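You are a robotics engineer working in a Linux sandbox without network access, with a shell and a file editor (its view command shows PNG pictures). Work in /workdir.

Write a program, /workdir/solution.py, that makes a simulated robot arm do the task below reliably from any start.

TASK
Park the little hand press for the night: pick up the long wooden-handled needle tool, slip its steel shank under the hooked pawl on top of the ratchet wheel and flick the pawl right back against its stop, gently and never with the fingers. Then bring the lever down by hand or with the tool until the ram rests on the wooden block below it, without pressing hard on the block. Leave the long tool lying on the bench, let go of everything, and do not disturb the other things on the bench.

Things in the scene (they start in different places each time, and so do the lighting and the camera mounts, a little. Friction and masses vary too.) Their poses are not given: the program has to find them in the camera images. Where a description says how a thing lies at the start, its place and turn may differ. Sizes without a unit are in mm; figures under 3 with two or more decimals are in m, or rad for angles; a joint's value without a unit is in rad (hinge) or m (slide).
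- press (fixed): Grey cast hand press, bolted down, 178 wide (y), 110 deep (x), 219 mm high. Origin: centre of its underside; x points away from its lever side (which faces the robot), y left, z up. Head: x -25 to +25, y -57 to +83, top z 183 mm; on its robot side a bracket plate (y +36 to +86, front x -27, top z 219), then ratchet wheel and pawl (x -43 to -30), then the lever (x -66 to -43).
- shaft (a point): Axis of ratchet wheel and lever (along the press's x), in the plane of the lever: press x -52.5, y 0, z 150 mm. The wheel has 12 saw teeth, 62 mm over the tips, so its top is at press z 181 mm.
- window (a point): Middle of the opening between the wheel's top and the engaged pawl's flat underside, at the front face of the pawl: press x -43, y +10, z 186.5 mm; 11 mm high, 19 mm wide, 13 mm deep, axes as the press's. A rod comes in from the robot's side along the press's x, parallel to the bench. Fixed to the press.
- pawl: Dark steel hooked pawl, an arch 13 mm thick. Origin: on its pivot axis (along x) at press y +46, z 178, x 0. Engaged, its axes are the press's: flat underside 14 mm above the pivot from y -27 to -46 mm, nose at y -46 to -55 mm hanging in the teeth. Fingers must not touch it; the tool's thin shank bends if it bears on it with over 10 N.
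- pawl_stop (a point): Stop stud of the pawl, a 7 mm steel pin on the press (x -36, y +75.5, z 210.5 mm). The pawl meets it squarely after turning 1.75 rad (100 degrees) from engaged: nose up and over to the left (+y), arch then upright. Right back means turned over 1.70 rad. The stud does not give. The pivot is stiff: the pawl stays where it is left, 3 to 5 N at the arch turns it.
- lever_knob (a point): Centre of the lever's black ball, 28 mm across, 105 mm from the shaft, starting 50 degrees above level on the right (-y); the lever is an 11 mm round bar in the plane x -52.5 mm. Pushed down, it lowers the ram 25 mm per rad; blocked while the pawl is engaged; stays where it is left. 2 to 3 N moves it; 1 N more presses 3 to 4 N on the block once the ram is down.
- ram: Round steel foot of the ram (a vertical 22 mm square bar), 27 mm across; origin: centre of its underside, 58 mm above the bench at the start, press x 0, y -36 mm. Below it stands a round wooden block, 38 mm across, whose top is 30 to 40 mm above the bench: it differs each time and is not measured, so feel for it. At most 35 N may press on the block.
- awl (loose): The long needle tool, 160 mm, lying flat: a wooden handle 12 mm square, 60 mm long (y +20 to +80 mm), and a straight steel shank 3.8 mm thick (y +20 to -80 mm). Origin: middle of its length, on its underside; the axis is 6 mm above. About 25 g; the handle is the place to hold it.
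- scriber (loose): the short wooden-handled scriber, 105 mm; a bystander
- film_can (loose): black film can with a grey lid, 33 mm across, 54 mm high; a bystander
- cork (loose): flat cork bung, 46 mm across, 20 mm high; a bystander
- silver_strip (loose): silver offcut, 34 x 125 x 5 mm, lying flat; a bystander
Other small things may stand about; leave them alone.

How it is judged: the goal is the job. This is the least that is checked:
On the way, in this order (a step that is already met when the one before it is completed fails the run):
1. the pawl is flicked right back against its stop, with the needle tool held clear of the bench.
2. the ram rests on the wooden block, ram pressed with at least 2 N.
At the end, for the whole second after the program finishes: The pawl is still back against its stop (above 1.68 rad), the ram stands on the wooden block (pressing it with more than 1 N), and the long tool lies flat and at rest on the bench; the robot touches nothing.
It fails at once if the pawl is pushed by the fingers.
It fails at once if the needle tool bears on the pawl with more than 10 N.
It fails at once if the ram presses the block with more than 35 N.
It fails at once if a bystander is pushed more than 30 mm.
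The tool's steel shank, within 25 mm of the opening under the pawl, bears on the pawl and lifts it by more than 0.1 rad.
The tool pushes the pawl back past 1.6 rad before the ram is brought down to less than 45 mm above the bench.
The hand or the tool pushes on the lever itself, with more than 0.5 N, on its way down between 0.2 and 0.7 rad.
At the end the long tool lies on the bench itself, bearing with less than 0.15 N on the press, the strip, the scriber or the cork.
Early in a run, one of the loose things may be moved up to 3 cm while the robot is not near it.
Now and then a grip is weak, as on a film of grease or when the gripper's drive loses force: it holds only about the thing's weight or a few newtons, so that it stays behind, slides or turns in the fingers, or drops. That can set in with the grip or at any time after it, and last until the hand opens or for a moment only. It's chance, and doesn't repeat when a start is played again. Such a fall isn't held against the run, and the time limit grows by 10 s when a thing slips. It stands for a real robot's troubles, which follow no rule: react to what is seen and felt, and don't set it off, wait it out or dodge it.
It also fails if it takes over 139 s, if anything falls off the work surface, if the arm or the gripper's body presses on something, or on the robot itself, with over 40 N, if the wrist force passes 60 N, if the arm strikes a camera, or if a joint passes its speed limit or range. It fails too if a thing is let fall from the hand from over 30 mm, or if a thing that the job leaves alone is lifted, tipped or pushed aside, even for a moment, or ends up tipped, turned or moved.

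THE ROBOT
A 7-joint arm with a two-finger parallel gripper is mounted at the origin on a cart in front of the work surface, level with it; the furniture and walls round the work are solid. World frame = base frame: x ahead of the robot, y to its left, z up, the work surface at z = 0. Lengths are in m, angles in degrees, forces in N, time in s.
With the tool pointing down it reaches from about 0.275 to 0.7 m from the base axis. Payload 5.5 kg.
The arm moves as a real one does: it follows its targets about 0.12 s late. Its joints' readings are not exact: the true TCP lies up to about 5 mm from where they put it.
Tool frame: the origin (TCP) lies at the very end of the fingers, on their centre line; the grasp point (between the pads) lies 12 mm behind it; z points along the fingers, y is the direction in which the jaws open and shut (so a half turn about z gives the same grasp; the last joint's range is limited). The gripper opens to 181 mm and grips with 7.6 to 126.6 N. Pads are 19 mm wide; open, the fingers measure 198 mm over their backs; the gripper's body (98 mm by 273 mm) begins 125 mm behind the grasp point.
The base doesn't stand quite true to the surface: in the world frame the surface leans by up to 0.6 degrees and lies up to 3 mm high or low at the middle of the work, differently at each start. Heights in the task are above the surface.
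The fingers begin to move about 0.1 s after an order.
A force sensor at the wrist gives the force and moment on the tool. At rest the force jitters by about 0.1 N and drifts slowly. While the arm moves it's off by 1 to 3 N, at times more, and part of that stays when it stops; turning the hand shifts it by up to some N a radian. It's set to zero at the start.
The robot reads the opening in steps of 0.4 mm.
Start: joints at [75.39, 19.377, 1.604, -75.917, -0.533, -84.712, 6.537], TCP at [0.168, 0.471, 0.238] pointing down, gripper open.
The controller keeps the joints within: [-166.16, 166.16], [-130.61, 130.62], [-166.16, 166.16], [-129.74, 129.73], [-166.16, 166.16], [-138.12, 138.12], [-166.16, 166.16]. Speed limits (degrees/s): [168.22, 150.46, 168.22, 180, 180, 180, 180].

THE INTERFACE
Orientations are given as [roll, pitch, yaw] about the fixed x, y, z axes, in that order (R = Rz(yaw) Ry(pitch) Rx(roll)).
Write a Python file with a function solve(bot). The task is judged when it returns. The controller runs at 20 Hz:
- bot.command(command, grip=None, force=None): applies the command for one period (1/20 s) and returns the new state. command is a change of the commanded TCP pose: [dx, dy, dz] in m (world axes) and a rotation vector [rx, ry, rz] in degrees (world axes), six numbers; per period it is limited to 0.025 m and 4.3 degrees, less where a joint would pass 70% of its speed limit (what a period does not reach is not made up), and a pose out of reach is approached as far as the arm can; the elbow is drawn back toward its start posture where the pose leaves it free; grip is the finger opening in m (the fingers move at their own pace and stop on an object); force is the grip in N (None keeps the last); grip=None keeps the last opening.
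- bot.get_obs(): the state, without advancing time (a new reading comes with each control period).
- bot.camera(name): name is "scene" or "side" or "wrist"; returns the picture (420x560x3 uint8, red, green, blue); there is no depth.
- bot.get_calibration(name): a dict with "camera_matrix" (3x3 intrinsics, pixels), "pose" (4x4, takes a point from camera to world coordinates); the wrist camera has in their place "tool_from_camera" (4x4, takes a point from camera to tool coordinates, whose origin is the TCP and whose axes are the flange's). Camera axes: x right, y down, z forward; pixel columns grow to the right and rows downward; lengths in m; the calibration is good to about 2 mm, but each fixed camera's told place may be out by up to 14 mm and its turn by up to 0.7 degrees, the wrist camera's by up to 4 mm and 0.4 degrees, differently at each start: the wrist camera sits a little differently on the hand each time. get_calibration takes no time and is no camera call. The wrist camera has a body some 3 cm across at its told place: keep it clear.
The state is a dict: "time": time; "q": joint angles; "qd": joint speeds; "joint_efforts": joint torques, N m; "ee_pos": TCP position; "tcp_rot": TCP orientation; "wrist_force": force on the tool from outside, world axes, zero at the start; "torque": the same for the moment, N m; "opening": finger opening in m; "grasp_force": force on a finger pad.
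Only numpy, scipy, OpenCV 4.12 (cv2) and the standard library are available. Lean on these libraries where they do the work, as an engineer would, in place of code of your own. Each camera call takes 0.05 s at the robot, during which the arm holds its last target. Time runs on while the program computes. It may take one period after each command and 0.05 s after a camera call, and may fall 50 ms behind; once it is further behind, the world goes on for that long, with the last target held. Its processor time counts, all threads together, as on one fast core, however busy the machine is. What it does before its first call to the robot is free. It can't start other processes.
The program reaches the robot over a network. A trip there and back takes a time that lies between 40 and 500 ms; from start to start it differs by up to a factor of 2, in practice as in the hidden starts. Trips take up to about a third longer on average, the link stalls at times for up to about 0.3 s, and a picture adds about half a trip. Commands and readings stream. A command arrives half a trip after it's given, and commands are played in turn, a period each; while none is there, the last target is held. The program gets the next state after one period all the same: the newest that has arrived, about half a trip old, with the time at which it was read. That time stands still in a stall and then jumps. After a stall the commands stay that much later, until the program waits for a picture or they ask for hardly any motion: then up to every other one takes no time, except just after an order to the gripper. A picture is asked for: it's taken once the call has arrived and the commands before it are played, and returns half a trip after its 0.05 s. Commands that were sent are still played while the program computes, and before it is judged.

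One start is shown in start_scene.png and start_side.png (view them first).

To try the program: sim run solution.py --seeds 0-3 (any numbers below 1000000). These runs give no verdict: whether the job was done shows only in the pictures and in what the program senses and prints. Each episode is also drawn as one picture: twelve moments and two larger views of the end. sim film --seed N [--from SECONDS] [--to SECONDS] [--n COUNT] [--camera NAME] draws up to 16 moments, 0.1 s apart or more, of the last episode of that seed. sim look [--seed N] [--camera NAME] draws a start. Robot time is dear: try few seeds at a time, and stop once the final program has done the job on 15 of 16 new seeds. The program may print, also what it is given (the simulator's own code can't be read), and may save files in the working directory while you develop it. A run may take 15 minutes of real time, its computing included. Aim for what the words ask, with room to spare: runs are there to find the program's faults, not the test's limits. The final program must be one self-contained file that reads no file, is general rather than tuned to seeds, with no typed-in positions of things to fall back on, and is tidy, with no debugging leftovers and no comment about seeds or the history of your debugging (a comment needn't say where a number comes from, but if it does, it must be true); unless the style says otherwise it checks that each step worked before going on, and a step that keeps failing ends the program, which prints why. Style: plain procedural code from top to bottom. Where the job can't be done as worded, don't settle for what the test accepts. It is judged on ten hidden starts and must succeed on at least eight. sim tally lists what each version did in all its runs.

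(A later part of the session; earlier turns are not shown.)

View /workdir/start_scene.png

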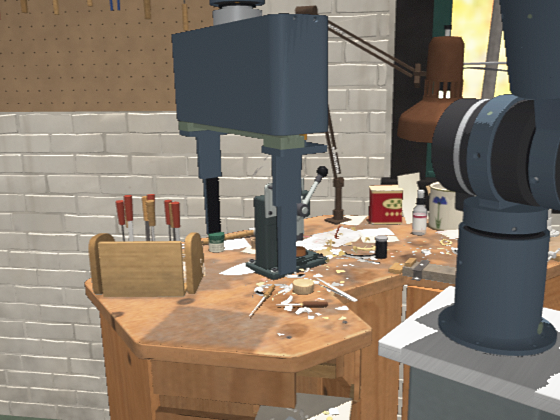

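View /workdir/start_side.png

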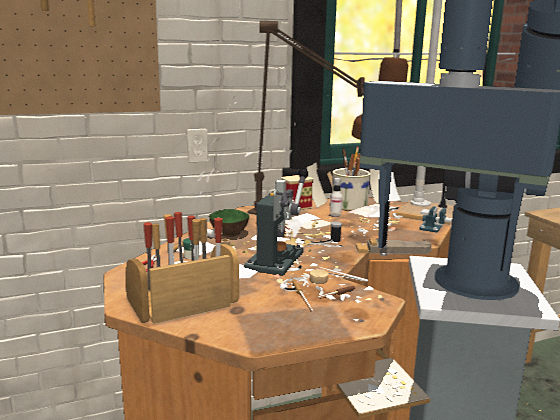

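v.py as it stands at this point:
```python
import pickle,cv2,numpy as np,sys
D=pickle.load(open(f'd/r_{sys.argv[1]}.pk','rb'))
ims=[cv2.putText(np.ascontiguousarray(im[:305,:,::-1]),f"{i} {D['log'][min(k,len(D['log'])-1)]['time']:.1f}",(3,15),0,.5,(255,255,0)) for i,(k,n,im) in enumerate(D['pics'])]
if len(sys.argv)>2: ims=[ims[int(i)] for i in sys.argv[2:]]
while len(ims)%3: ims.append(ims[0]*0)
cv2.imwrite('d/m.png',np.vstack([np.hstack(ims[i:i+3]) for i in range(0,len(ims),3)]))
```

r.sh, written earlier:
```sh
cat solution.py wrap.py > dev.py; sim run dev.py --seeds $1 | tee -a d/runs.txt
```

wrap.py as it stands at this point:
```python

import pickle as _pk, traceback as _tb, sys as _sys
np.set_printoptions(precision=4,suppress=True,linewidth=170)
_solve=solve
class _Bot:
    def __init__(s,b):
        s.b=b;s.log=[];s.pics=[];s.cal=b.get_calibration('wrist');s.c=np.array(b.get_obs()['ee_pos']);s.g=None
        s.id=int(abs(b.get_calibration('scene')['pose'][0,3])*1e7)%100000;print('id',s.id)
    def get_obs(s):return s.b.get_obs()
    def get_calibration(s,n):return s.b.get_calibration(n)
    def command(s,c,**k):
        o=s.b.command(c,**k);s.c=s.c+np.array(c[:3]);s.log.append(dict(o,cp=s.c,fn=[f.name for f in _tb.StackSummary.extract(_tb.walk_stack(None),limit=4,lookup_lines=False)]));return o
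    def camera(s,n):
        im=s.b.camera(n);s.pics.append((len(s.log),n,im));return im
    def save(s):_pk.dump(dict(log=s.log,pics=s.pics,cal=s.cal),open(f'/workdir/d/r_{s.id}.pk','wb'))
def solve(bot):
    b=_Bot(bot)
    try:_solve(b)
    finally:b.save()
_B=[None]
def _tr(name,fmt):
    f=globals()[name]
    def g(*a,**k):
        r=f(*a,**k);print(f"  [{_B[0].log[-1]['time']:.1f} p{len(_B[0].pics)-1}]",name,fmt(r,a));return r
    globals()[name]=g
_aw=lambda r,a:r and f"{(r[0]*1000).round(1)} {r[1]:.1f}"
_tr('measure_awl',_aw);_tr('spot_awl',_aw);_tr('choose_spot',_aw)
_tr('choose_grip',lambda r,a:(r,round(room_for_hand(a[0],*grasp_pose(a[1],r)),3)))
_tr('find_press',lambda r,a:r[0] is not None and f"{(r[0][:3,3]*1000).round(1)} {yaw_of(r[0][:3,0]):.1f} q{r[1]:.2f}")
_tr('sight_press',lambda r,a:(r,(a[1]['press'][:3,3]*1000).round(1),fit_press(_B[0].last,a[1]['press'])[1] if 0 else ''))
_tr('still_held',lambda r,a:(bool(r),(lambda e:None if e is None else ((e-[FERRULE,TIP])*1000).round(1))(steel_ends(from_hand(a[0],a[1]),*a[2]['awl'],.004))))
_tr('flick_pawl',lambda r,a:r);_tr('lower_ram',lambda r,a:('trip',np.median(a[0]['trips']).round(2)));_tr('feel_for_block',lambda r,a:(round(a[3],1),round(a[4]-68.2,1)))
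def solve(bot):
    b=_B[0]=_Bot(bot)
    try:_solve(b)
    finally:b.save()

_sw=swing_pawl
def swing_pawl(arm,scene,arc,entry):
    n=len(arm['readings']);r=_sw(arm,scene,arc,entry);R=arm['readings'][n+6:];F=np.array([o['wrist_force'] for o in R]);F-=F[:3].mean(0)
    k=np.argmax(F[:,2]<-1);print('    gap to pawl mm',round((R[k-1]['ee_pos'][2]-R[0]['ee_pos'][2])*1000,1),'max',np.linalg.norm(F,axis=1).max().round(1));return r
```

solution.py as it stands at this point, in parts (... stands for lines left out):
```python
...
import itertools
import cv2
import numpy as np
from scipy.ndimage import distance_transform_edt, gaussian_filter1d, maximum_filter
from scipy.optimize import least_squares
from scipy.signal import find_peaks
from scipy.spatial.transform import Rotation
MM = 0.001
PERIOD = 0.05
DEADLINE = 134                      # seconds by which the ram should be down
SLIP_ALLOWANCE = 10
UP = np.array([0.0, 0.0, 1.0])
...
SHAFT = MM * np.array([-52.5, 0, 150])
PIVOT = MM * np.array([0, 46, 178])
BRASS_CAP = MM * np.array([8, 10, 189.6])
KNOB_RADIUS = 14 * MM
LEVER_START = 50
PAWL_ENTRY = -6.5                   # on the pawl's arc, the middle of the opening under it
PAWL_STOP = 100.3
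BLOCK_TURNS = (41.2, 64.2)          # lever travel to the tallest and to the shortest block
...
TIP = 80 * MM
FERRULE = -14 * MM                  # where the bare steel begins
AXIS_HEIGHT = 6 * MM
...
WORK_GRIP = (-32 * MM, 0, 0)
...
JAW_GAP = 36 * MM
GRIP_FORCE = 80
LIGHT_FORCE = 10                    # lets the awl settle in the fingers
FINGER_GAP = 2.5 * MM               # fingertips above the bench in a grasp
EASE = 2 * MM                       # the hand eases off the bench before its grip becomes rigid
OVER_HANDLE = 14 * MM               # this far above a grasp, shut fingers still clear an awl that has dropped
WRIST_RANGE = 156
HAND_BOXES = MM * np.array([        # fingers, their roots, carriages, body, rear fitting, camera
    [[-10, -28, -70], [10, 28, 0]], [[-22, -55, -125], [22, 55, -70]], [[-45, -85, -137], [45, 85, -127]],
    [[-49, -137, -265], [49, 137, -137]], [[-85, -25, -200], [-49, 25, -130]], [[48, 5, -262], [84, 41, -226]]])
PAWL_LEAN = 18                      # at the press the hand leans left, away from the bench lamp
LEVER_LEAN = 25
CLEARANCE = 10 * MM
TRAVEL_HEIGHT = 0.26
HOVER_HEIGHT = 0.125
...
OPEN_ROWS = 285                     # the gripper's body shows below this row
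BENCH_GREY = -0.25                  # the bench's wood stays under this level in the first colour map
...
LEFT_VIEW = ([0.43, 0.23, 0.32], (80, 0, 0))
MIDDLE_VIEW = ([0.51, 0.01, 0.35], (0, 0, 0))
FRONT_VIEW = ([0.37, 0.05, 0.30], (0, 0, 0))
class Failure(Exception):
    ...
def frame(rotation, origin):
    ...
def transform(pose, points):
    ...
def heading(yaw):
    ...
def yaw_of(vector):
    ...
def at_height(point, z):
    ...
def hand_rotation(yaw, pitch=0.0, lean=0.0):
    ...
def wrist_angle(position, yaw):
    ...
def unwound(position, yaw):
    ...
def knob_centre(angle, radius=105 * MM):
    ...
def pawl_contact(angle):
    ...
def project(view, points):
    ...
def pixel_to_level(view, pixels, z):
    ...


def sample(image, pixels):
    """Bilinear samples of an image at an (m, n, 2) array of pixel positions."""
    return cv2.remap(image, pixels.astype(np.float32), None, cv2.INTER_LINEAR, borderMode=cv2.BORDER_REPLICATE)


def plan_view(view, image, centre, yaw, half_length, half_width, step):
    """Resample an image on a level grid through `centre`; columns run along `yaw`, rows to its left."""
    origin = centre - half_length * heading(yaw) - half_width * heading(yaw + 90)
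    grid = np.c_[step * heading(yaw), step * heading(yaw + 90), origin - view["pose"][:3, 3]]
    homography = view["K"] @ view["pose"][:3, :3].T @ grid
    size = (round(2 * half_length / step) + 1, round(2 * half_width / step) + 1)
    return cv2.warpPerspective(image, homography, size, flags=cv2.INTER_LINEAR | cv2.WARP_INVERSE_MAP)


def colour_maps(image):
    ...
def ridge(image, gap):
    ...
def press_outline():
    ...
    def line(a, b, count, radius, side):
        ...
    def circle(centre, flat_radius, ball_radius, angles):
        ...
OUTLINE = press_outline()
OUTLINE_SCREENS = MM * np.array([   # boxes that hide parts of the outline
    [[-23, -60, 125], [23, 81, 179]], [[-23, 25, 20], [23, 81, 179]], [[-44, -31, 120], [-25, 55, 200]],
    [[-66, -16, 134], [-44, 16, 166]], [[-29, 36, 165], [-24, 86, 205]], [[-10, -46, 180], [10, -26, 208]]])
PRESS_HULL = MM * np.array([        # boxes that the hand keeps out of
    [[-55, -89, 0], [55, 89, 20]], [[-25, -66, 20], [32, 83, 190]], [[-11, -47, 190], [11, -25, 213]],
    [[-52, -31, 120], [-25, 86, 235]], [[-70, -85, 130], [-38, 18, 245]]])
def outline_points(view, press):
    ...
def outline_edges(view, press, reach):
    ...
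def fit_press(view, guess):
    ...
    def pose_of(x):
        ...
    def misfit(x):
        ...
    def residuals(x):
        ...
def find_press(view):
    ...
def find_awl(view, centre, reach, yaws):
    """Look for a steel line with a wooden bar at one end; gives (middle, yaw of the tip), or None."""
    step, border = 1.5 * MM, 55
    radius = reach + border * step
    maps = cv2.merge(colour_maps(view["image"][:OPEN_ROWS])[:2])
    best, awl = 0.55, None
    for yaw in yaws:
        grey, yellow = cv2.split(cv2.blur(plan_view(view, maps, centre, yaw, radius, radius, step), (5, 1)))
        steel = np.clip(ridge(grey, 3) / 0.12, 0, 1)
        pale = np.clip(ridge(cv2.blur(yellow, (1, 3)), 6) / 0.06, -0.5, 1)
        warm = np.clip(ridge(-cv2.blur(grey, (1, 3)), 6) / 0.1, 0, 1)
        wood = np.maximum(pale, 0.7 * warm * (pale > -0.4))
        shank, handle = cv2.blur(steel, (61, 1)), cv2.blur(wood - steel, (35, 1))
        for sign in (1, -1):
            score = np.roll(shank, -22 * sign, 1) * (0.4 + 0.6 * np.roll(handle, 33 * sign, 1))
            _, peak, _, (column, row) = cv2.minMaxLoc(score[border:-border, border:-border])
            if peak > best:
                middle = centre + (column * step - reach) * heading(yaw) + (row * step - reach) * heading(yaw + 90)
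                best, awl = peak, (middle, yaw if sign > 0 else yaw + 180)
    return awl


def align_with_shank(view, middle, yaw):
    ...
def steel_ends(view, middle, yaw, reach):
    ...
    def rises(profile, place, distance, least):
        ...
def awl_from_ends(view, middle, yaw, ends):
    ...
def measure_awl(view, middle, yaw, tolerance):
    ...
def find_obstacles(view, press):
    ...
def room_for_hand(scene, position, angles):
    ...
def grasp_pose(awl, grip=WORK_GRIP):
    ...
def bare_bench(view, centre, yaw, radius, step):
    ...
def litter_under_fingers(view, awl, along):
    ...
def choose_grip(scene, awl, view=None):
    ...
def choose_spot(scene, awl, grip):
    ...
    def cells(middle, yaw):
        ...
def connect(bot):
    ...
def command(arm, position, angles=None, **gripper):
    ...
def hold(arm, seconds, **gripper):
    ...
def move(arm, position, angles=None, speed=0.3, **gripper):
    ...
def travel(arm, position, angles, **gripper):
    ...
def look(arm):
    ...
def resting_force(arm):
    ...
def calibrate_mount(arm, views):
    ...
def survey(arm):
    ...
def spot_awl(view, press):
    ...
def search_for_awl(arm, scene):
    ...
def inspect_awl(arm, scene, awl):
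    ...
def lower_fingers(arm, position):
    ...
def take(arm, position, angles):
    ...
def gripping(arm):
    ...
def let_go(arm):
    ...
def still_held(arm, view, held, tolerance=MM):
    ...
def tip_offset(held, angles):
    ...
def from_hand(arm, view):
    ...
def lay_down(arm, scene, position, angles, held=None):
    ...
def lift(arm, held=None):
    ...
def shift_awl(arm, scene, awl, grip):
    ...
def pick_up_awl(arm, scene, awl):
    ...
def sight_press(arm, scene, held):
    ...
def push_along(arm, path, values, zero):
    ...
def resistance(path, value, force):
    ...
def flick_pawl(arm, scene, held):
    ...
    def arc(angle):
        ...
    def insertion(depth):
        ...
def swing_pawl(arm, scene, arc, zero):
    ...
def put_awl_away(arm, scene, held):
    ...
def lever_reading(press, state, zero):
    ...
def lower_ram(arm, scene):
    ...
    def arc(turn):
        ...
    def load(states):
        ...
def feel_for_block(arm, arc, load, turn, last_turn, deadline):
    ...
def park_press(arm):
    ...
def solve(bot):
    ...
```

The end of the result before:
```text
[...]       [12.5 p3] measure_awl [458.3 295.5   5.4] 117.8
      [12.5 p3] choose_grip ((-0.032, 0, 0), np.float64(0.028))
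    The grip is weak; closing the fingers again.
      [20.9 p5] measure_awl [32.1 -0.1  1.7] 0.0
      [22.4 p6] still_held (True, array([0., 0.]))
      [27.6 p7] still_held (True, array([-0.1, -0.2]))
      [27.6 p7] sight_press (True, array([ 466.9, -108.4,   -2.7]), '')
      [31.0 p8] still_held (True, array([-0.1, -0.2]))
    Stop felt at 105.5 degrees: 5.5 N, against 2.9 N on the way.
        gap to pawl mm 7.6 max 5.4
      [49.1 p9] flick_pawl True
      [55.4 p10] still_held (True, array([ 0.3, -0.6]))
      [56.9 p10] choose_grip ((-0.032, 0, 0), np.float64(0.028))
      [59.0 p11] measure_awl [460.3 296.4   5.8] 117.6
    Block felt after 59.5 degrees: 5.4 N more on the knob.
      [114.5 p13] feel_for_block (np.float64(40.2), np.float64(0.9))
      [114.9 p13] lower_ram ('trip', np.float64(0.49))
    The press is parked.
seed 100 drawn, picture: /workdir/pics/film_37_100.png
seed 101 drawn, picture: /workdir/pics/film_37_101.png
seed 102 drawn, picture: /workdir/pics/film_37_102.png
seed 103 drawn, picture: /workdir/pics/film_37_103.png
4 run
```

```bash
cd /workdir && sed -n 314,665p solution.py
```

```bash
cd /workdir && python3 v.py 24959; cat t.py; sim look --seed 102
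```

View /workdir/d/m.png

View /workdir/pics/film_37_102.png

```text
    # Wood gives way to brass and brass to steel: the last clear step is the one wanted.
    return np.array([max(place for rise, place in greyer if rise > 0.3 * max(greyer)[0]), max(fading)[1]])


def awl_from_ends(view, middle, yaw, ends):
    """A level awl's pose from its steel's ends: the steel's apparent length tells how far away it is."""
    eye = view["pose"][:3, 3]
    tip = eye + (middle + ends[1] * heading(yaw) - eye) * (TIP - FERRULE) / (ends[1] - ends[0])
    return tip - TIP * heading(yaw), yaw


def measure_awl(view, middle, yaw, tolerance):
    """Refine the pose of the awl on the bench; None if its tip is not on plain wood or its height is implausible."""
    middle, yaw = align_with_shank(view, middle, yaw)
    ends = steel_ends(view, middle, yaw, 13 * MM)
    if ends is None:
        return None
    grey = colour_maps(view["image"])[0]
    around = plan_view(view, grey, middle + ends[1] * heading(yaw), yaw, 2 * MM, 3.5 * MM, 0.5 * MM)[[0, 1, -2, -1]]
    awl = awl_from_ends(view, middle, yaw, ends)
    return awl if np.percentile(around, 80) < BENCH_GREY and abs(awl[0][2] - middle[2]) < tolerance else None


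# ---------------------------------------------------------------- room for the hand and the awl

def find_obstacles(view, press):
    """Points on the tall things: the press, and the red-handled files with the rack round them."""
    grids = [np.meshgrid(*(np.linspace(a, b, 2 + int((b - a) / (12 * MM))) for a, b in box.T)) for box in PRESS_HULL]
    points = [transform(press, np.stack(grid, -1).reshape(-1, 3)) for grid in grids]
    red = cv2.erode(cv2.blur(colour_maps(view["image"][:OPEN_ROWS])[2], (3, 3)), np.ones((3, 3))) > 0.45
    handles = pixel_to_level(view, 3 * np.argwhere(red[::3, ::3])[:, ::-1], 0.18)
    points += [handles + dz * UP for dz in (0.02, 0, -0.02, -0.04)]
    for angle, z in itertools.product(range(0, 360, 45), (0.122, 0.09, 0.06)):
        points.append(handles[::3] + 30 * MM * heading(angle) + (z - 0.18) * UP)
    return np.vstack(points)


def room_for_hand(scene, position, angles):
    """Distance from the hand at this pose to the nearest tall thing; negative if the wrist cannot turn so far."""
    if abs(wrist_angle(position, angles[0])) > WRIST_RANGE:
        return -1.0
    local = hand_rotation(*angles).inv().apply(scene["obstacles"] - position)[:, None]
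    outside = np.maximum(HAND_BOXES[:, 0] - local, local - HAND_BOXES[:, 1]).clip(0)
    return np.linalg.norm(outside, axis=2).min()


def grasp_pose(awl, grip=WORK_GRIP):
    """The hand's position and angles for holding the awl with this grip."""
    (middle, yaw), (along, turn, pitch) = awl, grip
    lift = FINGER_GAP + 9.5 * MM * np.sin(np.radians(abs(pitch))) - AXIS_HEIGHT
    position = middle + along * heading(yaw) + lift * UP
    return position, (unwound(position, yaw + turn), pitch, 0)


def bare_bench(view, centre, yaw, radius, step):
    """Plan view of where the bench shows with nothing on it."""
    maps = cv2.GaussianBlur(cv2.merge(colour_maps(view["image"][:OPEN_ROWS])[:2]), (0, 0), 1.2)
    grey, yellow = cv2.split(plan_view(view, maps, centre, yaw, radius, radius, step))
    glare = plan_view(view, cv2.dilate(view["image"][..., 0], np.ones((9, 9))), centre, yaw, radius, radius, step) > 245
    changes = [cv2.morphologyEx(m, cv2.MORPH_GRADIENT, np.ones((3, 3))) for m in (grey, yellow)]
    return (grey < BENCH_GREY) & (changes[0] < 0.17) & ((changes[1] < 0.06) | glare)


def litter_under_fingers(view, awl, along):
    """The share of the open fingers' landing places that is not bare bench."""
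    bare = bare_bench(view, awl[0] + along * heading(awl[1]), awl[1], 30 * MM, 2 * MM)
    return 1 - bare[np.r_[0:9, 22:31], 9:22].mean()


def choose_grip(scene, awl, view=None):
    """The working grip if there is room for it, otherwise the least tilted grip that has room.

    Given a picture, as for an awl that fell among other things, the fingers are also kept off those.
    """
    places = (WORK_GRIP[0], -50 * MM, -66 * MM)
    litter = {along: litter_under_fingers(view, awl, along) if view else 0 for along in places}
    grips = list(itertools.product(places, (0, 180), (0, 12, -12, 25, -25)))
    rooms = [room_for_hand(scene, *grasp_pose(awl, grip)) for grip in grips]
    if rooms[0] > CLEARANCE and litter[places[0]] < min(litter.values()) + 0.1:
        return WORK_GRIP
    merits = [min(room, 1.6 * CLEARANCE) - 0.02 * (litter[along] + abs(along + 45 * MM)) - 1e-5 * turn
              - 2e-4 * abs(pitch) - (room < 0.3 * CLEARANCE) for room, (along, turn, pitch) in zip(rooms, grips)]
    best = 1 + int(np.argmax(merits[1:]))
    if rooms[best] < 0.3 * CLEARANCE:
        raise Failure("there is no room for the hand round the awl")
    return grips[best]


def choose_spot(scene, awl, grip):
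    """A pose on bare bench where the awl can be laid with `grip` and taken again with the working grip."""
    step, radius = 2 * MM, 0.2
    centre = at_height(scene["view"]["hand"][:3, 3], awl[0][2])
    bare = bare_bench(scene["view"], centre, 0, radius, step)

    def cells(middle, yaw):
        axis = middle + np.linspace(-TIP, TIP, 17)[:, None] * heading(yaw)
        return np.rint((axis - centre + radius)[:, :2] / step).astype(int).clip(0, len(bare) - 1)

    first = cells(*scene["first_awl"])
    bare = cv2.line(bare.astype(np.uint8), first[0].tolist(), first[-1].tolist(), 1, 15)
    free = step * distance_transform_edt(np.pad(bare[1:-1, 1:-1], 1))
    spots = []
    offsets = np.arange(-0.12, 0.13, 0.02)
    for dx, dy, yaw in itertools.product(offsets, offsets, range(0, 360, 20)):
        spot = (centre + [dx, dy, 0], yaw)
        columns, rows = cells(*spot).T
        margin = free[rows, columns].min()
        position, angles = grasp_pose(spot)
        if margin > 15 * MM and abs(wrist_angle(position, angles[0])) < WRIST_RANGE - 10:
            yaws = [grasp_pose(awl, grip)[1][0], grasp_pose(spot, grip)[1][0], angles[0], 0]
            spots.append((min(margin, 50 * MM) - 0.00005 * np.abs(np.diff(yaws)).sum(), spot))
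    best, chosen = -np.inf, None
    for merit, spot in sorted(spots, key=lambda entry: -entry[0])[:500]:
        room = min(room_for_hand(scene, *grasp_pose(spot, g)) for g in (WORK_GRIP, grip))
        if room > 1.4 * CLEARANCE and merit + min(room, 3 * CLEARANCE) > best:
            best, chosen = merit + min(room, 3 * CLEARANCE), spot
            if room > 3 * CLEARANCE:
                break
    if chosen is None:
        raise Failure("there is no clear place on the bench for the awl")
    return chosen


# ---------------------------------------------------------------- moving and looking

def connect(bot):
    """The arm's record: the commanded pose, the readings, the link's delays and the camera's calibration."""
    state = bot.get_obs()
    camera = bot.get_calibration("wrist")
    return {"bot": bot, "state": state, "readings": [state], "trips": [], "force": GRIP_FORCE,
            "position": np.array(state["ee_pos"]), "angles": np.array([state["tcp_rot"][2], 0.0, 0.0]),
            "K": np.array(camera["camera_matrix"]), "mount": np.array(camera["tool_from_camera"])}


def command(arm, position, angles=None, **gripper):
    """Send one period's step to the given position and hand angles (yaw, pitch, lean)."""
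    angles = arm["angles"] if angles is None else angles
    turn = hand_rotation(*angles) * hand_rotation(*arm["angles"]).inv()
    arm["state"] = arm["bot"].command([*(position - arm["position"]), *turn.as_rotvec(degrees=True)], **gripper)
    arm["readings"].append(arm["state"])
    arm.update(position=np.array(position), angles=np.array(angles), force=gripper.get("force", arm["force"]))


def hold(arm, seconds, **gripper):
    for _ in range(round(seconds / PERIOD)):
        command(arm, arm["position"], **gripper)


def move(arm, position, angles=None, speed=0.3, **gripper):
    """Straight move that eases in and out; `speed` is its top speed."""
    start = np.r_[arm["position"], arm["angles"]]
    change = np.r_[position, arm["angles"] if angles is None else angles] - start
    distance, angle = np.linalg.norm(change[:3]), np.linalg.norm(change[3:])
    ramp = 0.5 if distance > 0.03 or angle > 10 else 0.2
    count = int(max(distance / speed, angle / 78, ramp / 2) / PERIOD) + 1
    pace = np.convolve(np.ones(count), np.hanning(round(ramp / PERIOD) + 2)[1:-1])
    for share in np.cumsum(pace) / pace.sum():
        pose = start + share * change
        command(arm, pose[:3], pose[3:], **gripper)


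def travel(arm, position, angles, **gripper):
    """Rise above everything on the bench, cross over to `position` and come down to it."""
    if arm["position"][2] < TRAVEL_HEIGHT - MM:
        move(arm, at_height(arm["position"], TRAVEL_HEIGHT))
    move(arm, at_height(position, max(position[2], TRAVEL_HEIGHT)), angles, **gripper)
    if position[2] < TRAVEL_HEIGHT - MM:
        move(arm, position)


def look(arm):
    """Let the arm come to rest and take a wrist picture; this also waits until all commands are played."""
    hold(arm, 0.35)
    asked = arm["state"]["time"]
    image = arm["bot"].camera("wrist")
    hold(arm, PERIOD)
    arm["trips"].append((arm["state"]["time"] - asked - 2 * PERIOD) / 1.5)
    hand = frame(Rotation.from_euler("xyz", arm["state"]["tcp_rot"], degrees=True), arm["state"]["ee_pos"])
    return {"image": image.astype(np.float32), "K": arm["K"], "hand": hand, "pose": hand @ arm["mount"]}


def resting_force(arm):
    """The wrist force, averaged over a moment, of an arm that is already at rest."""
    hold(arm, 3 * PERIOD)
    return np.mean([state["wrist_force"] for state in arm["readings"][-4:]], 0)


def calibrate_mount(arm, views):
    """Correct the wrist camera's told place, sideways and in depth, from where it sees the open fingertips."""
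    brightest = np.max([view["image"].mean(2) for view in views], 0)
    told = {"K": arm["K"], "pose": arm["mount"]}
    half = arm["state"]["opening"] / 2 + 0.35 * MM
    tips = np.array([np.linspace([-3 * MM, s * half, 0], [4 * MM, s * half, 0], 8) for s in (-1, 1)])
    offsets = np.arange(-14, 14, 0.1)
    seen = []
    for side, pixels in zip((-1, 1), project(told, tips)):
        profile = sample(brightest, pixels[:, None] + offsets[:, None] * [1, 0]).mean(0)
        darkening = -side * gaussian_filter1d(np.log(profile + 60), 8, order=1)
        edges = offsets[find_peaks(darkening, height=0.005)[0]]
        seen.append(pixels[:, 0].mean() + max(edges, key=lambda edge: side * edge, default=0))
    shift = least_squares(lambda s: project(told, tips - [0, *s])[..., 0].mean(1) - seen, [0, 0]).x
    if np.abs(shift).max() < 8 * MM:
        arm["mount"][1:3, 3] += shift
    for view in views:
        view["pose"] = view["hand"] @ arm["mount"]


# ---------------------------------------------------------------- the steps of the job

def survey(arm):
    """Look over the bench: the press's pose, the tall things, and the awl's rough pose."""
    views = []
    for pose in (LEFT_VIEW, MIDDLE_VIEW):
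        move(arm, *pose)
        views.append(look(arm))
    calibrate_mount(arm, views)
    press, match = find_press(views[1])
    for offset in ([-0.06, 0.03, 0], [0.03, 0.05, 0]):
        if match > 0.6:
            break
        move(arm, np.add(MIDDLE_VIEW[0], offset))
        press, match = max((press, match), find_press(look(arm)), key=lambda fit: fit[1])
    if match < 0.45:
        raise Failure("the press was not found")
    scene = {"press": press, "view": views[0], "obstacles": find_obstacles(views[0], press),
             "home": None, "pawl": 0.0, "fallen": False, "deadline": DEADLINE}
    scene["first_awl"] = spot_awl(views[0], press) or search_for_awl(arm, scene)
    return scene


def spot_awl(view, press):
    """Search a whole picture of the bench for the awl."""
    centre = pixel_to_level(view, [280, 140], press[2, 3] + AXIS_HEIGHT)[0]
    return find_awl(view, centre, 0.25, range(0, 180, 2))


def search_for_awl(arm, scene):
    for pose in (FRONT_VIEW, LEFT_VIEW, MIDDLE_VIEW):
        travel(arm, *pose, grip=0.18)
        awl = spot_awl(look(arm), scene["press"])
        if awl:
            return awl
    raise Failure("the awl was not found on the bench")


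def inspect_awl(arm, scene, awl):
    """Hover where the awl should lie; gives its pose (None if not there), whether that is exact, and the picture."""
    hand_yaw = grasp_pose(awl, choose_grip(scene, awl))[1][0]
    ahead = 0.05 - 0.005 * heading(hand_yaw) @ heading(awl[1])
    height = HOVER_HEIGHT
    for _ in range(3):
        target = at_height(awl[0] - ahead * heading(hand_yaw), height)
        if room_for_hand(scene, target, (hand_yaw, 0, 0)) < CLEARANCE:
            target[2] = TRAVEL_HEIGHT
        if np.linalg.norm((target - arm["position"])[:2]) < 0.07 and arm["position"][2] < TRAVEL_HEIGHT:
            move(arm, at_height(arm["position"], max(target[2], arm["position"][2])))
            move(arm, target, (hand_yaw, 0, 0), grip=JAW_GAP)
        else:
            travel(arm, target, (hand_yaw, 0, 0), grip=JAW_GAP)
        view = look(arm)
        seen = find_awl(view, awl[0], 0.06, awl[1] + np.arange(-30, 31, 1.5))
        measured = seen and measure_awl(view, *seen, tolerance=5 * MM)
        if measured:
            return measured, True, view
        if height > HOVER_HEIGHT:
            break
        # Centre on an awl that was out of place; otherwise try from higher up.
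        if not seen or np.linalg.norm(seen[0] - awl[0]) < 12 * MM:
            height += 0.07
        awl = seen or awl
    return seen and align_with_shank(view, *seen), False, view


def lower_fingers(arm, position):
    """Lower the open fingers to `position`, the last bit by feel; gives a higher place if they touch down early."""
    move(arm, position + 14 * MM * UP, speed=0.2)
    move(arm, position + 5 * MM * UP, speed=0.025)
    free = np.median([state["wrist_force"][2] for state in arm["readings"][-10:]])
    for height in np.r_[np.linspace(5, 0, 26), np.zeros(10)]:
        command(arm, position + height * MM * UP)
        if arm["state"]["wrist_force"][2] > free + 6:
            position = at_height(position, arm["state"]["ee_pos"][2] + FINGER_GAP)
            move(arm, position + 8 * MM * UP, speed=0.05)
            hold(arm, 0.3)
            break
    return position


def take(arm, position, angles):
    """Close the fingers on the handle at this hand pose; gives a picture, or None if the grip feels wrong."""
    if abs(angles[0] - arm["angles"][0]) > 40:
        travel(arm, at_height(position, HOVER_HEIGHT), angles)
    else:
        move(arm, at_height(position, arm["position"][2]), angles)
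    position = lower_fingers(arm, position)
    for _ in range(3):
        if arm["position"][2] > position[2]:
            move(arm, position, speed=0.02)
        hold(arm, 0.4, grip=0.0, force=LIGHT_FORCE)
        move(arm, position + EASE * UP)
        hold(arm, 0.15, grip=0.0, force=GRIP_FORCE)
        view = look(arm)
        if gripping(arm):
            return view
        if arm["state"]["opening"] < 9 * MM:
            break
        print("The grip is weak; closing the fingers again.")
        hold(arm, 0.35, grip=JAW_GAP)
    return None


def gripping(arm):
    return 9 * MM < arm["state"]["opening"] < 14.5 * MM and arm["state"]["grasp_force"] > 0.6 * arm["force"]


def let_go(arm):
    hold(arm, 0.5, grip=JAW_GAP)
    move(arm, arm["position"] + 20 * MM * UP, speed=0.08)


def still_held(arm, view, held, tolerance=MM):
    """Whether the awl sits in the fingers as it did when it was gripped; notes each sighting that agrees."""
    ends = steel_ends(from_hand(arm, view), *held["awl"], reach=4 * MM)
    firm = gripping(arm) and ends is not None and (np.abs(ends - [FERRULE, TIP]) < [3 * MM, tolerance]).all()
    if firm:
        held["sightings"].append(awl_from_ends(from_hand(arm, view), *held["awl"], ends)[0])
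    return firm


def tip_offset(held, angles):
    """From the fingertips to the awl's tip, by the sightings so far, with the hand at these angles."""
    tip = np.median(held["sightings"], 0) + TIP * heading(held["awl"][1])
    return (hand_rotation(*angles) * hand_rotation(0).inv()).apply(tip)


def from_hand(arm, view):
    """The same picture, posed as if the hand were at the origin pointing down with no yaw."""
    return dict(view, pose=frame(hand_rotation(0), np.zeros(3)) @ arm["mount"])


def lay_down(arm, scene, position, angles, held=None):
    """Carry the awl to this hand pose and release it; False if it dropped on the way.

    It comes down backward in a light grip, so that a drooping tip would trail along the bench.
    """
    lead = 0.05 * heading(angles[0])
    if room_for_hand(scene, position + lead + 0.04 * UP, angles) < CLEARANCE:
        lead = np.zeros(3)
    if arm["state"]["opening"] > 2 * MM:
        travel(arm, position + lead + 0.125 * UP, angles)
    if arm["state"]["opening"] < 2 * MM:
        print("The awl has dropped from the fingers.")
```

```text
from solution import *
from off import views
import solution as S
ims=[]
def prep(id):
    V=views(id)
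    for v in V:v['image']=v['float']
    arm=dict(K=V[0]['K'],mount=V[0]['mount'].copy(),state=V[1]['o']);m0=arm['mount'].copy();calibrate_mount(arm,V[:2]);print(id,'shift',(arm['mount']-m0)[1:3,3]*1000)
    for v in V:v['pose']=v['hand']@arm['mount']
    return V,arm
if __name__=='__main__':
  for id,ps,pr in((25445,[2,5],(8,9,10)),(39179,[2,3],(9,10,11)),(54523,[3,11,12],(6,7,8)),(58102,[2],(8,9,10)),(12386,[2],(7,8,9))):
    V,arm=prep(id)
    b=np.max([v['image'] for v in V[:2]],0);ims.append(cv2.resize(np.hstack([b[210:280,30:110],b[210:280,370:450]])[...,::-1],None,fx=4,fy=4).astype('uint8'))
    press,q=find_press(V[1])
    for p in pr:
        f,q=fit_press(V[p],press);print('  fit',p,round(q,2),transform(f,[-.043,.01,.1865])*1000);press=f if p==pr[0] else press
    for p in ps:
        v=V[p];c=pixel_to_level(v,[250,120],press[2,3]+.006)[0];s=find_awl(v,c,.14,range(0,180,2));m,y=align_with_shank(v,*s)
        for sh in (0,.004,-.004,.008,-.008):
            e=steel_ends(v,m+sh*heading(y),y)
            if e is not None:
                ar=plan_view(v,colour_maps(v['image'])[0],m+(sh+e[1])*heading(y),y,.002,.0035,.0005)[[0,1,-2,-1]]
                print('  ',p,sh,e*1000+sh*1000,np.diff(e)*1000,np.percentile(ar,80))
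  cv2.imwrite('d/m.png',np.vstack(ims))
picture: /workdir/pics/look_22.png
```

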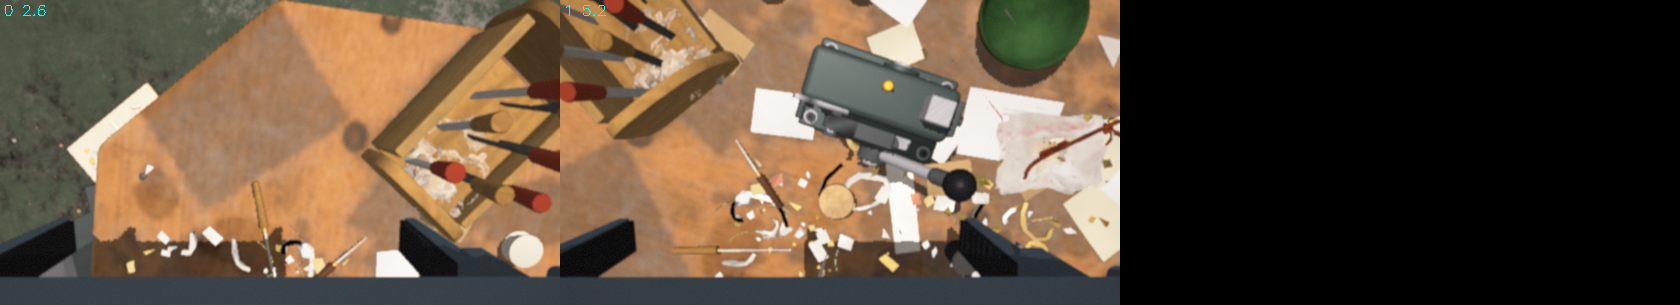

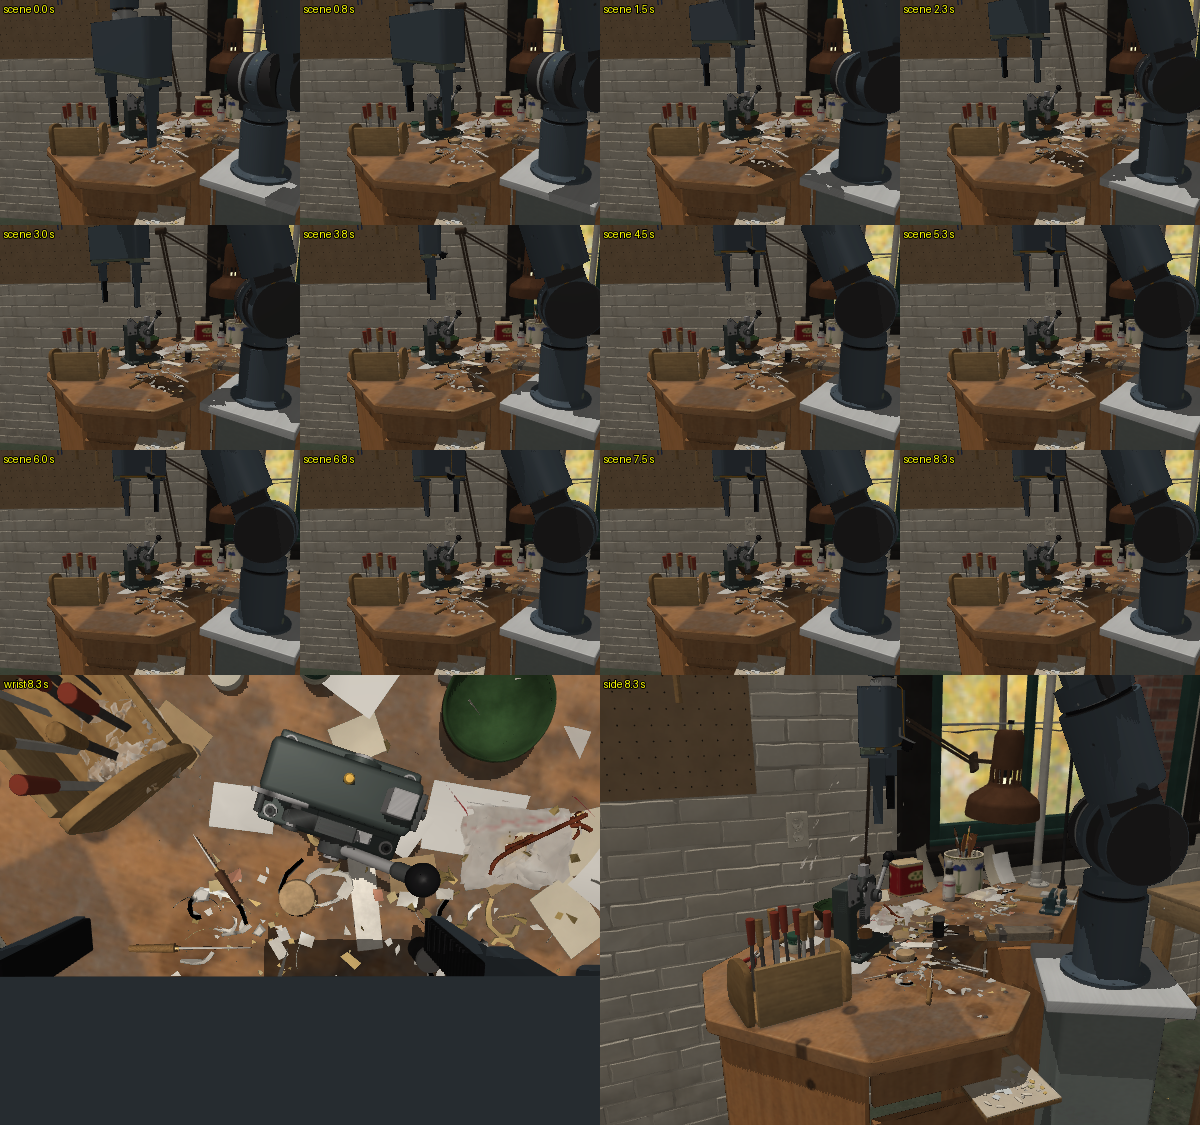

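```bash
cd /workdir && ls d/*.pk | wc -l; cat off.py; cat ed.py; cat > s1.py <<'E'
from t import *
import glob,inspect,time
src=inspect.getsource(S.find_awl).replace("    return awl\n","    return awl,best\n").replace("0.55, None","0.2, None")
exec(src,S.__dict__)
for f in sorted(glob.glob('d/r_*.pk')):
    id=int(f[4:-3])
    try:V,arm=prep(id)
    except Exception as e:print(id,e);continue
    press,q=find_press(V[1])
    for v in V[:2]:
        t=time.time();a,b=S.spot_awl(v,press)
        print('   ',round(b,2),a and ((a[0]*1000).round(),a[1],project(v,[a[0]-TIP*heading(a[1]),a[0]+TIP*heading(a[1])]).round().ravel()),round(time.time()-t,2))
E
python3 s1.py
```

```text
18
import pickle,numpy as np
from scipy.spatial.transform import Rotation
def views(id,shift=None):
    D=pickle.load(open(f'/workdir/d/r_{id}.pk','rb'));out=[];M=D['cal']['tool_from_camera'].copy()
    if shift is not None:M[1:3,3]+=shift
    for k,n,im in D['pics']:
        o=D['log'][min(k,len(D['log'])-1)];H=np.eye(4);H[:3,:3]=Rotation.from_euler('xyz',o['tcp_rot'],degrees=True).as_matrix();H[:3,3]=o['ee_pos']
        out.append(dict(image=im,float=im.astype('float32'),K=D['cal']['camera_matrix'],hand=H,pose=H@M,mount=M,o=o))
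    return out
np.set_printoptions(precision=4,suppress=True,linewidth=170)
class Ed:
    def __init__(s,f='solution.py'):s.f=f;s.s=open(f).read()
    def between(s,a,b,new):
        i=s.s.index(a);j=s.s.index(b,i);s.s=s.s[:i]+new+s.s[j:]
    def rep(s,a,b):
        assert s.s.count(a)==1,(a,s.s.count(a))
        s.s=s.s.replace(a,b)
    def save(s):open(s.f,'w').write(s.s)
12386 shift [-2.03   1.864]
    1.0 (array([427., 176.,   6.]), 350, array([202., 213., 330., 213.])) 0.41
    1.0 (array([447., 184.,   6.]), 348, array([122., 271., 140., 155.])) 0.44
14331 shift [-0.0967  1.0894]
    1.0 (array([398., 259.,   4.]), 162, array([294., 160., 164., 141.])) 0.39
    0.69 (array([396., 261.,   4.]), 164, array([ 86., 194.,  63., 304.])) 0.36
23381 shift [-0.8521  3.7733]
    0.99 (array([492., 216.,   8.]), 128, array([359., 216., 263., 128.])) 0.37
    1.0 (array([489., 251.,   8.]), 128, array([121., 145.,  30., 220.])) 0.36
24959 shift [-0.1664 -2.5248]
    0.87 (array([587.,  54.,   3.]), 170, array([464., 281., 341., 281.])) 0.35
    1.0 (array([396., 131.,   3.]), 270, array([113., 250., 231., 250.])) 0.35
25131 shift [-0.2705 -1.6511]
    1.0 (array([433., 178.,   7.]), 252, array([279., 146., 261., 270.])) 0.3
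    1.0 (array([443., 168.,   7.]), 252, array([ 83., 198., 200., 234.])) 0.3
25445 shift [2.6978 1.473 ]
    1.0 (array([470., 160.,   7.]), 116, array([334., 269., 260., 167.])) 0.35
    0.97 (array([493., 152.,   7.]), 118, array([200., 137.,  90., 197.])) 0.33
33628 shift [-2.1032  0.3924]
    0.99 (array([472., 307.,   6.]), 118, array([324., 153., 242.,  45.])) 0.34
    0.3 (array([486., -28.,   6.]), 178, array([294., 123., 289., 244.])) 0.33
34384 shift [-0.7536  2.3237]
    1.0 (array([426., 275.,   5.]), 328, array([188., 108., 311., 159.])) 0.34
    0.32 (array([423.,  24.,   5.]), 56, array([300., 264., 200., 199.])) 0.34
39179 shift [-1.2075  0.2355]
    1.0 (array([517., 320.,   7.]), 172, array([386.,  81., 251.,  85.])) 0.32
    0.38 (array([437.,  95.,   7.]), 174, array([199., 148., 190., 271.])) 0.31
54523 shift [-0.0899  3.1641]
    1.0 (array([390., 256.,   3.]), 294, array([184.,  99., 259., 208.])) 0.32
    0.56 (array([447., 159.,   3.]), 114, array([202., 189.,  94., 237.])) 0.3
58102 shift [-0.8763  2.4772]
    1.0 (array([507., 175.,   8.]), 300, array([288., 154., 368., 251.])) 0.3
    1.0 (array([507., 167.,   8.]), 300, array([ 88., 201., 193., 139.])) 0.29
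62451 shift [0.2448 2.7821]
    0.81 (array([510., 358.,   8.]), 178, array([375.,  40., 238.,  60.])) 0.29
    0.3 (array([473.,  17.,   8.]), 316, array([213., 238., 298., 151.])) 0.28
79211 shift [3.6625 3.5403]
    1.0 (array([362., 213.,   3.]), 202, array([259., 158., 151., 226.])) 0.29
    0.31 (array([431.,  66.,   3.]), 138, array([255., 182., 177., 269.])) 0.28
```

```bash
cd /workdir && cp solution.py d/sol_v37.py && cat > e1.py <<'E'
from ed import Ed
e=Ed()
e.rep('''def plan_view(view, image, centre, yaw, half_length, half_width, step):''','''def plan_view(view, image, centre, yaw, half_length, half_width, step, outside=0):''')
e.rep('''    return cv2.warpPerspective(image, homography, size, flags=cv2.INTER_LINEAR | cv2.WARP_INVERSE_MAP)''',
'''    flags = cv2.INTER_LINEAR | cv2.WARP_INVERSE_MAP
    return cv2.warpPerspective(image, homography, size, flags=flags, borderValue=outside)''')
e.rep('''gives (middle, yaw of the tip), or None."""
    step, border = 1.5 * MM, 55''','''gives (middle, yaw of the tip) or None, and its score."""
    step, border = 1.5 * MM, 55''')
e.rep("best, awl = 0.55, None","best, awl = 0.6, None")
e.rep('''        grey, yellow = cv2.split(cv2.blur(plan_view(view, maps, centre, yaw, radius, radius, step), (5, 1)))
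''','''        plan = plan_view(view, maps, centre, yaw, radius, radius, step, outside=(1, 0))
        grey, yellow = cv2.split(cv2.blur(plan, (5, 1)))
''')
e.rep('''yaw if sign > 0 else yaw + 180)
    return awl
''','''yaw if sign > 0 else yaw + 180)
    return awl, best
''')
e.rep('''spot_awl(views[0], press) or search_for_awl(arm, scene)''','''search_for_awl(arm, scene, views)''')
e.between("def spot_awl(","def inspect_awl",'''def search_for_awl(arm, scene, views=()):
    """Search the given pictures of the bench for the awl, then fresh ones, until a match is beyond doubt."""
    best = (None, 0.0)
    for view in itertools.chain(views, bench_views(arm)):
        centre = pixel_to_level(view, [280, 140], scene["press"][2, 3] + AXIS_HEIGHT)[0]
        best = max(best, find_awl(view, centre, 0.25, range(0, 180, 2)), key=lambda match: match[1])
        if best[1] > 0.8:
            break
    if best[0] is None:
        raise Failure("the awl was not found on the bench")
    return best[0]


def bench_views(arm):
    for pose in (FRONT_VIEW, LEFT_VIEW, MIDDLE_VIEW):
        travel(arm, *pose, grip=0.18)
        yield look(arm)


''')
e.rep("np.arange(-30, 31, 1.5))\n","np.arange(-30, 31, 1.5))[0]\n")
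e.save()
E
python3 e1.py; sed -i "s/_tr('spot_awl',_aw)/_tr('search_for_awl',_aw);_tr('find_awl',lambda r,a:round(r[1],2))/" wrap.py
cat > s1.py <<'E'
from t import *
import glob,inspect,time
src=inspect.getsource(S.find_awl).replace("0.6, None","0.2, None")
exec(src,S.__dict__)
for f in sorted(glob.glob('d/r_*.pk')):
    id=int(f[4:-3])
    try:V,arm=prep(id)
    except Exception as e:print(id,e);continue
    press,q=find_press(V[1])
    for i,v in enumerate(V):
        k=v['o']['fn']
        if i>1 and not('inspect_awl' in k or 'search_for_awl' in k):continue
        c=pixel_to_level(v,[260,140],press[2,3]+.006)[0]
        a,b=S.find_awl(v,c,.25 if v['hand'][2,3]>.25 else .1,np.arange(0,180,2))
        print('   ',i,round(v['hand'][2,3],2),round(b,2),a and ((a[0]*1000).round(),a[1]))
E
python3 s1.py
```

```text
12386 shift [-2.03   1.864]
    0 0.32 1.0 (array([427., 176.,   6.]), np.int64(350))
    1 0.35 1.0 (array([444., 184.,   6.]), np.int64(348))
14331 shift [-0.0967  1.0894]
    0 0.32 1.0 (array([400., 258.,   4.]), np.int64(162))
    1 0.35 0.65 (array([396., 260.,   4.]), np.int64(164))
23381 shift [-0.8521  3.7733]
    0 0.32 1.0 (array([490., 218.,   8.]), np.int64(130))
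    1 0.35 1.0 (array([489., 252.,   8.]), np.int64(128))
24959 shift [-0.1664 -2.5248]
    0 0.32 0.7 (array([423., 142.,   3.]), np.int64(272))
    1 0.35 1.0 (array([396., 130.,   3.]), np.int64(270))
25131 shift [-0.2705 -1.6511]
    0 0.32 1.0 (array([433., 177.,   7.]), np.int64(252))
    1 0.35 1.0 (array([443., 168.,   7.]), np.int64(252))
25445 shift [2.6978 1.473 ]
    0 0.32 1.0 (array([470., 160.,   7.]), np.int64(116))
    1 0.33 0.97 (array([493., 153.,   7.]), np.int64(118))
33628 shift [-2.1032  0.3924]
    0 0.32 0.99 (array([472., 307.,   6.]), np.int64(118))
    1 0.35 0.32 (array([487., -28.,   6.]), np.int64(178))
34384 shift [-0.7536  2.3237]
    0 0.32 1.0 (array([426., 275.,   5.]), np.int64(328))
    1 0.35 0.34 (array([412., 268.,   5.]), np.int64(328))
39179 shift [-1.2075  0.2355]
    0 0.32 1.0 (array([517., 319.,   7.]), np.int64(172))
    1 0.33 0.36 (array([437.,  95.,   7.]), np.int64(174))
54523 shift [-0.0899  3.1641]
    0 0.32 1.0 (array([388., 258.,   3.]), np.int64(294))
    1 0.35 0.56 (array([447., 158.,   3.]), np.int64(114))
58102 shift [-0.8763  2.4772]
    0 0.32 1.0 (array([506., 175.,   8.]), np.int64(300))
    1 0.35 1.0 (array([506., 166.,   8.]), np.int64(300))
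62451 shift [0.2448 2.7821]
    0 0.32 0.81 (array([509., 357.,   8.]), np.int64(178))
    1 0.35 0.29 (array([474.,  17.,   8.]), np.int64(316))
79211 shift [3.6625 3.5403]
    0 0.32 1.0 (array([362., 212.,   3.]), np.int64(202))
    1 0.35 0.32 (array([431.,  66.,   3.]), np.int64(138))
```

```bash
cd /workdir && sh r.sh 102,104,105,106
```

```text
seed 102: ran (81.38 s, 1.57 s of it while the program computed)
  peaks (forces smoothed over 0.04 s; joint_speed as a share of its limit): {'wrist_N': 18.9, 'joint_speed': 0.53}
  printed:
    id 24959
      [5.2 p1] find_press [591.2 -61.7  -2.7] -17.8 q0.80
      [5.2 p1] find_awl 0.71
      [5.2 p1] find_awl 1.0
      [5.2 p1] search_for_awl [396.  131.    3.3] 270.0
      [5.2 p1] choose_grip ((-0.032, 0, 0), np.float64(0.033))
      [10.5 p2] find_awl 1.0
      [10.5 p2] measure_awl [395.4 135.2   4.5] 270.5
      [10.5 p2] choose_grip ((-0.032, 0, 0), np.float64(0.033))
      [16.1 p3] measure_awl [32.2  0.   3.2] -0.0
      [17.5 p4] still_held (True, array([0. , 0.6]))
      [22.2 p5] still_held (True, array([0. , 0.2]))
      [22.2 p5] sight_press (True, array([590. , -56.9,  -4.9]), '')
      [25.6 p6] still_held (True, array([0. , 0.2]))
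    Stop felt at 104.9 degrees: 6.4 N, against 3.1 N on the way.
        gap to pawl mm 6.5 max 6.4
      [43.2 p7] flick_pawl True
      [48.7 p8] still_held (True, array([ 0.3, -0.2]))
      [50.2 p8] choose_grip ((-0.032, 0, 0), np.float64(0.033))
      [52.4 p9] find_awl 1.0
      [52.4 p9] measure_awl None
      [54.6 p10] find_awl 1.0
      [54.6 p10] measure_awl None
    Block felt after 45.5 degrees: 4.3 N more on the knob.
      [79.0 p12] feel_for_block (np.float64(40.1), np.float64(0.9))
      [79.4 p12] lower_ram ('trip', np.float64(0.43))
    The press is parked.
seed 104: ran (93.87 s, 0.88 s of it while the program computed)
  peaks (forces smoothed over 0.04 s; joint_speed as a share of its limit): {'wrist_N': 8.92, 'joint_speed': 0.55}
  printed:
    id 47293
      [5.7 p1] find_press [524.5 -20.7  -1.3] -0.9 q0.86
      [5.7 p1] find_awl 1.0
      [5.7 p1] search_for_awl [397.8 242.4   4.7] 290.0
      [5.7 p1] choose_grip ((-0.032, 0, 0), np.float64(0.059))
      [10.4 p2] find_awl 1.0
      [10.4 p2] measure_awl None
      [12.3 p3] find_awl 1.0
      [12.3 p3] measure_awl [369.9 236.1   8.1] 289.8
      [12.3 p3] choose_grip ((-0.032, 0, 0), np.float64(0.081))
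      [18.1 p4] measure_awl [31.2 -0.1  2.5] -0.0
      [19.7 p5] still_held (True, array([0., 0.]))
      [24.6 p6] still_held (True, array([ 0. , -0.1]))
      [24.6 p6] sight_press (True, array([525.1, -17.4,  -2.5]), '')
      [28.0 p7] still_held (True, array([0.1, 0.2]))
    Stop felt at 104.7 degrees: 5.5 N, against 2.6 N on the way.
        gap to pawl mm 5.8 max 5.6
      [45.8 p8] flick_pawl True
      [51.3 p9] still_held (False, None)
      [52.3 p9] choose_grip ((-0.032, 0, 0), np.float64(0.081))
      [54.8 p10] find_awl 1.0
      [54.8 p10] measure_awl [376.3 242.2   8.5] 294.6
    Block felt after 48.9 degrees: 4.4 N more on the knob.
      [91.3 p12] feel_for_block (np.float64(40.1), np.float64(0.8))
      [91.7 p12] lower_ram ('trip', np.float64(0.57))
    The press is parked.
seed 105: ran (7.86 s, 0.99 s of it while the program computed)
  peaks (forces smoothed over 0.04 s; joint_speed as a share of its limit): {'wrist_N': 2.15, 'joint_speed': 0.27}
  printed:
    id 14502
      [4.9 p1] find_press [575.  39.   3.] 0.8 q0.81
      [4.9 p1] find_awl 1.0
      [4.9 p1] search_for_awl [478.2 237.8   9. ] 60.0
    Stopped: there is no room for the hand round the awl.
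seed 106: ran (98.47 s, 0.98 s of it while the program computed)
  peaks (forces smoothed over 0.04 s; joint_speed as a share of its limit): {'wrist_N': 13.31, 'joint_speed': 0.38}
  printed:
    id 95729
      [5.2 p1] find_press [558.5 -30.   -1. ] 21.8 q0.91
      [5.2 p1] find_awl 0.99
      [5.2 p1] search_for_awl [383.8 238.3   5. ] 52.0
      [5.2 p1] choose_grip ((-0.032, 0, 0), np.float64(0.071))
      [9.5 p2] find_awl 0.99
      [9.5 p2] measure_awl [405.3 227.8   7.7] 53.5
      [9.5 p2] choose_grip ((-0.032, 0, 0), np.float64(0.053))
      [15.4 p3] measure_awl [33.7 -0.5  3.5] 0.5
      [16.7 p4] still_held (True, array([0., 0.]))
      [21.1 p5] still_held (True, array([ 0. , -0.1]))
      [21.1 p5] sight_press (True, array([561. , -28.7,   0.6]), '')
      [24.1 p6] still_held (True, array([ 0. , -0.3]))
    Stop felt at 105.1 degrees: 5.8 N, against 2.5 N on the way.
        gap to pawl mm 5.1 max 5.9
      [41.8 p7] flick_pawl True
      [47.4 p8] still_held (True, array([ 0.1, -1.5]))
      [48.9 p8] choose_grip ((-0.032, 0, 0), np.float64(0.053))
      [50.9 p9] find_awl 1.0
      [50.9 p9] measure_awl [406.8 228.5   8.1] 53.5
    Block felt after 59.4 degrees: 4.7 N more on the knob.
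      [96.2 p11] feel_for_block (np.float64(40.8), np.float64(1.5))
      [96.5 p11] lower_ram ('trip', np.float64(0.36))
    The press is parked.
seed 102 drawn, picture: /workdir/pics/film_41_102.png
seed 104 drawn, picture: /workdir/pics/film_41_104.png
seed 105 drawn, picture: /workdir/pics/film_41_105.png
seed 106 drawn, picture: /workdir/pics/film_41_106.png
4 run
```

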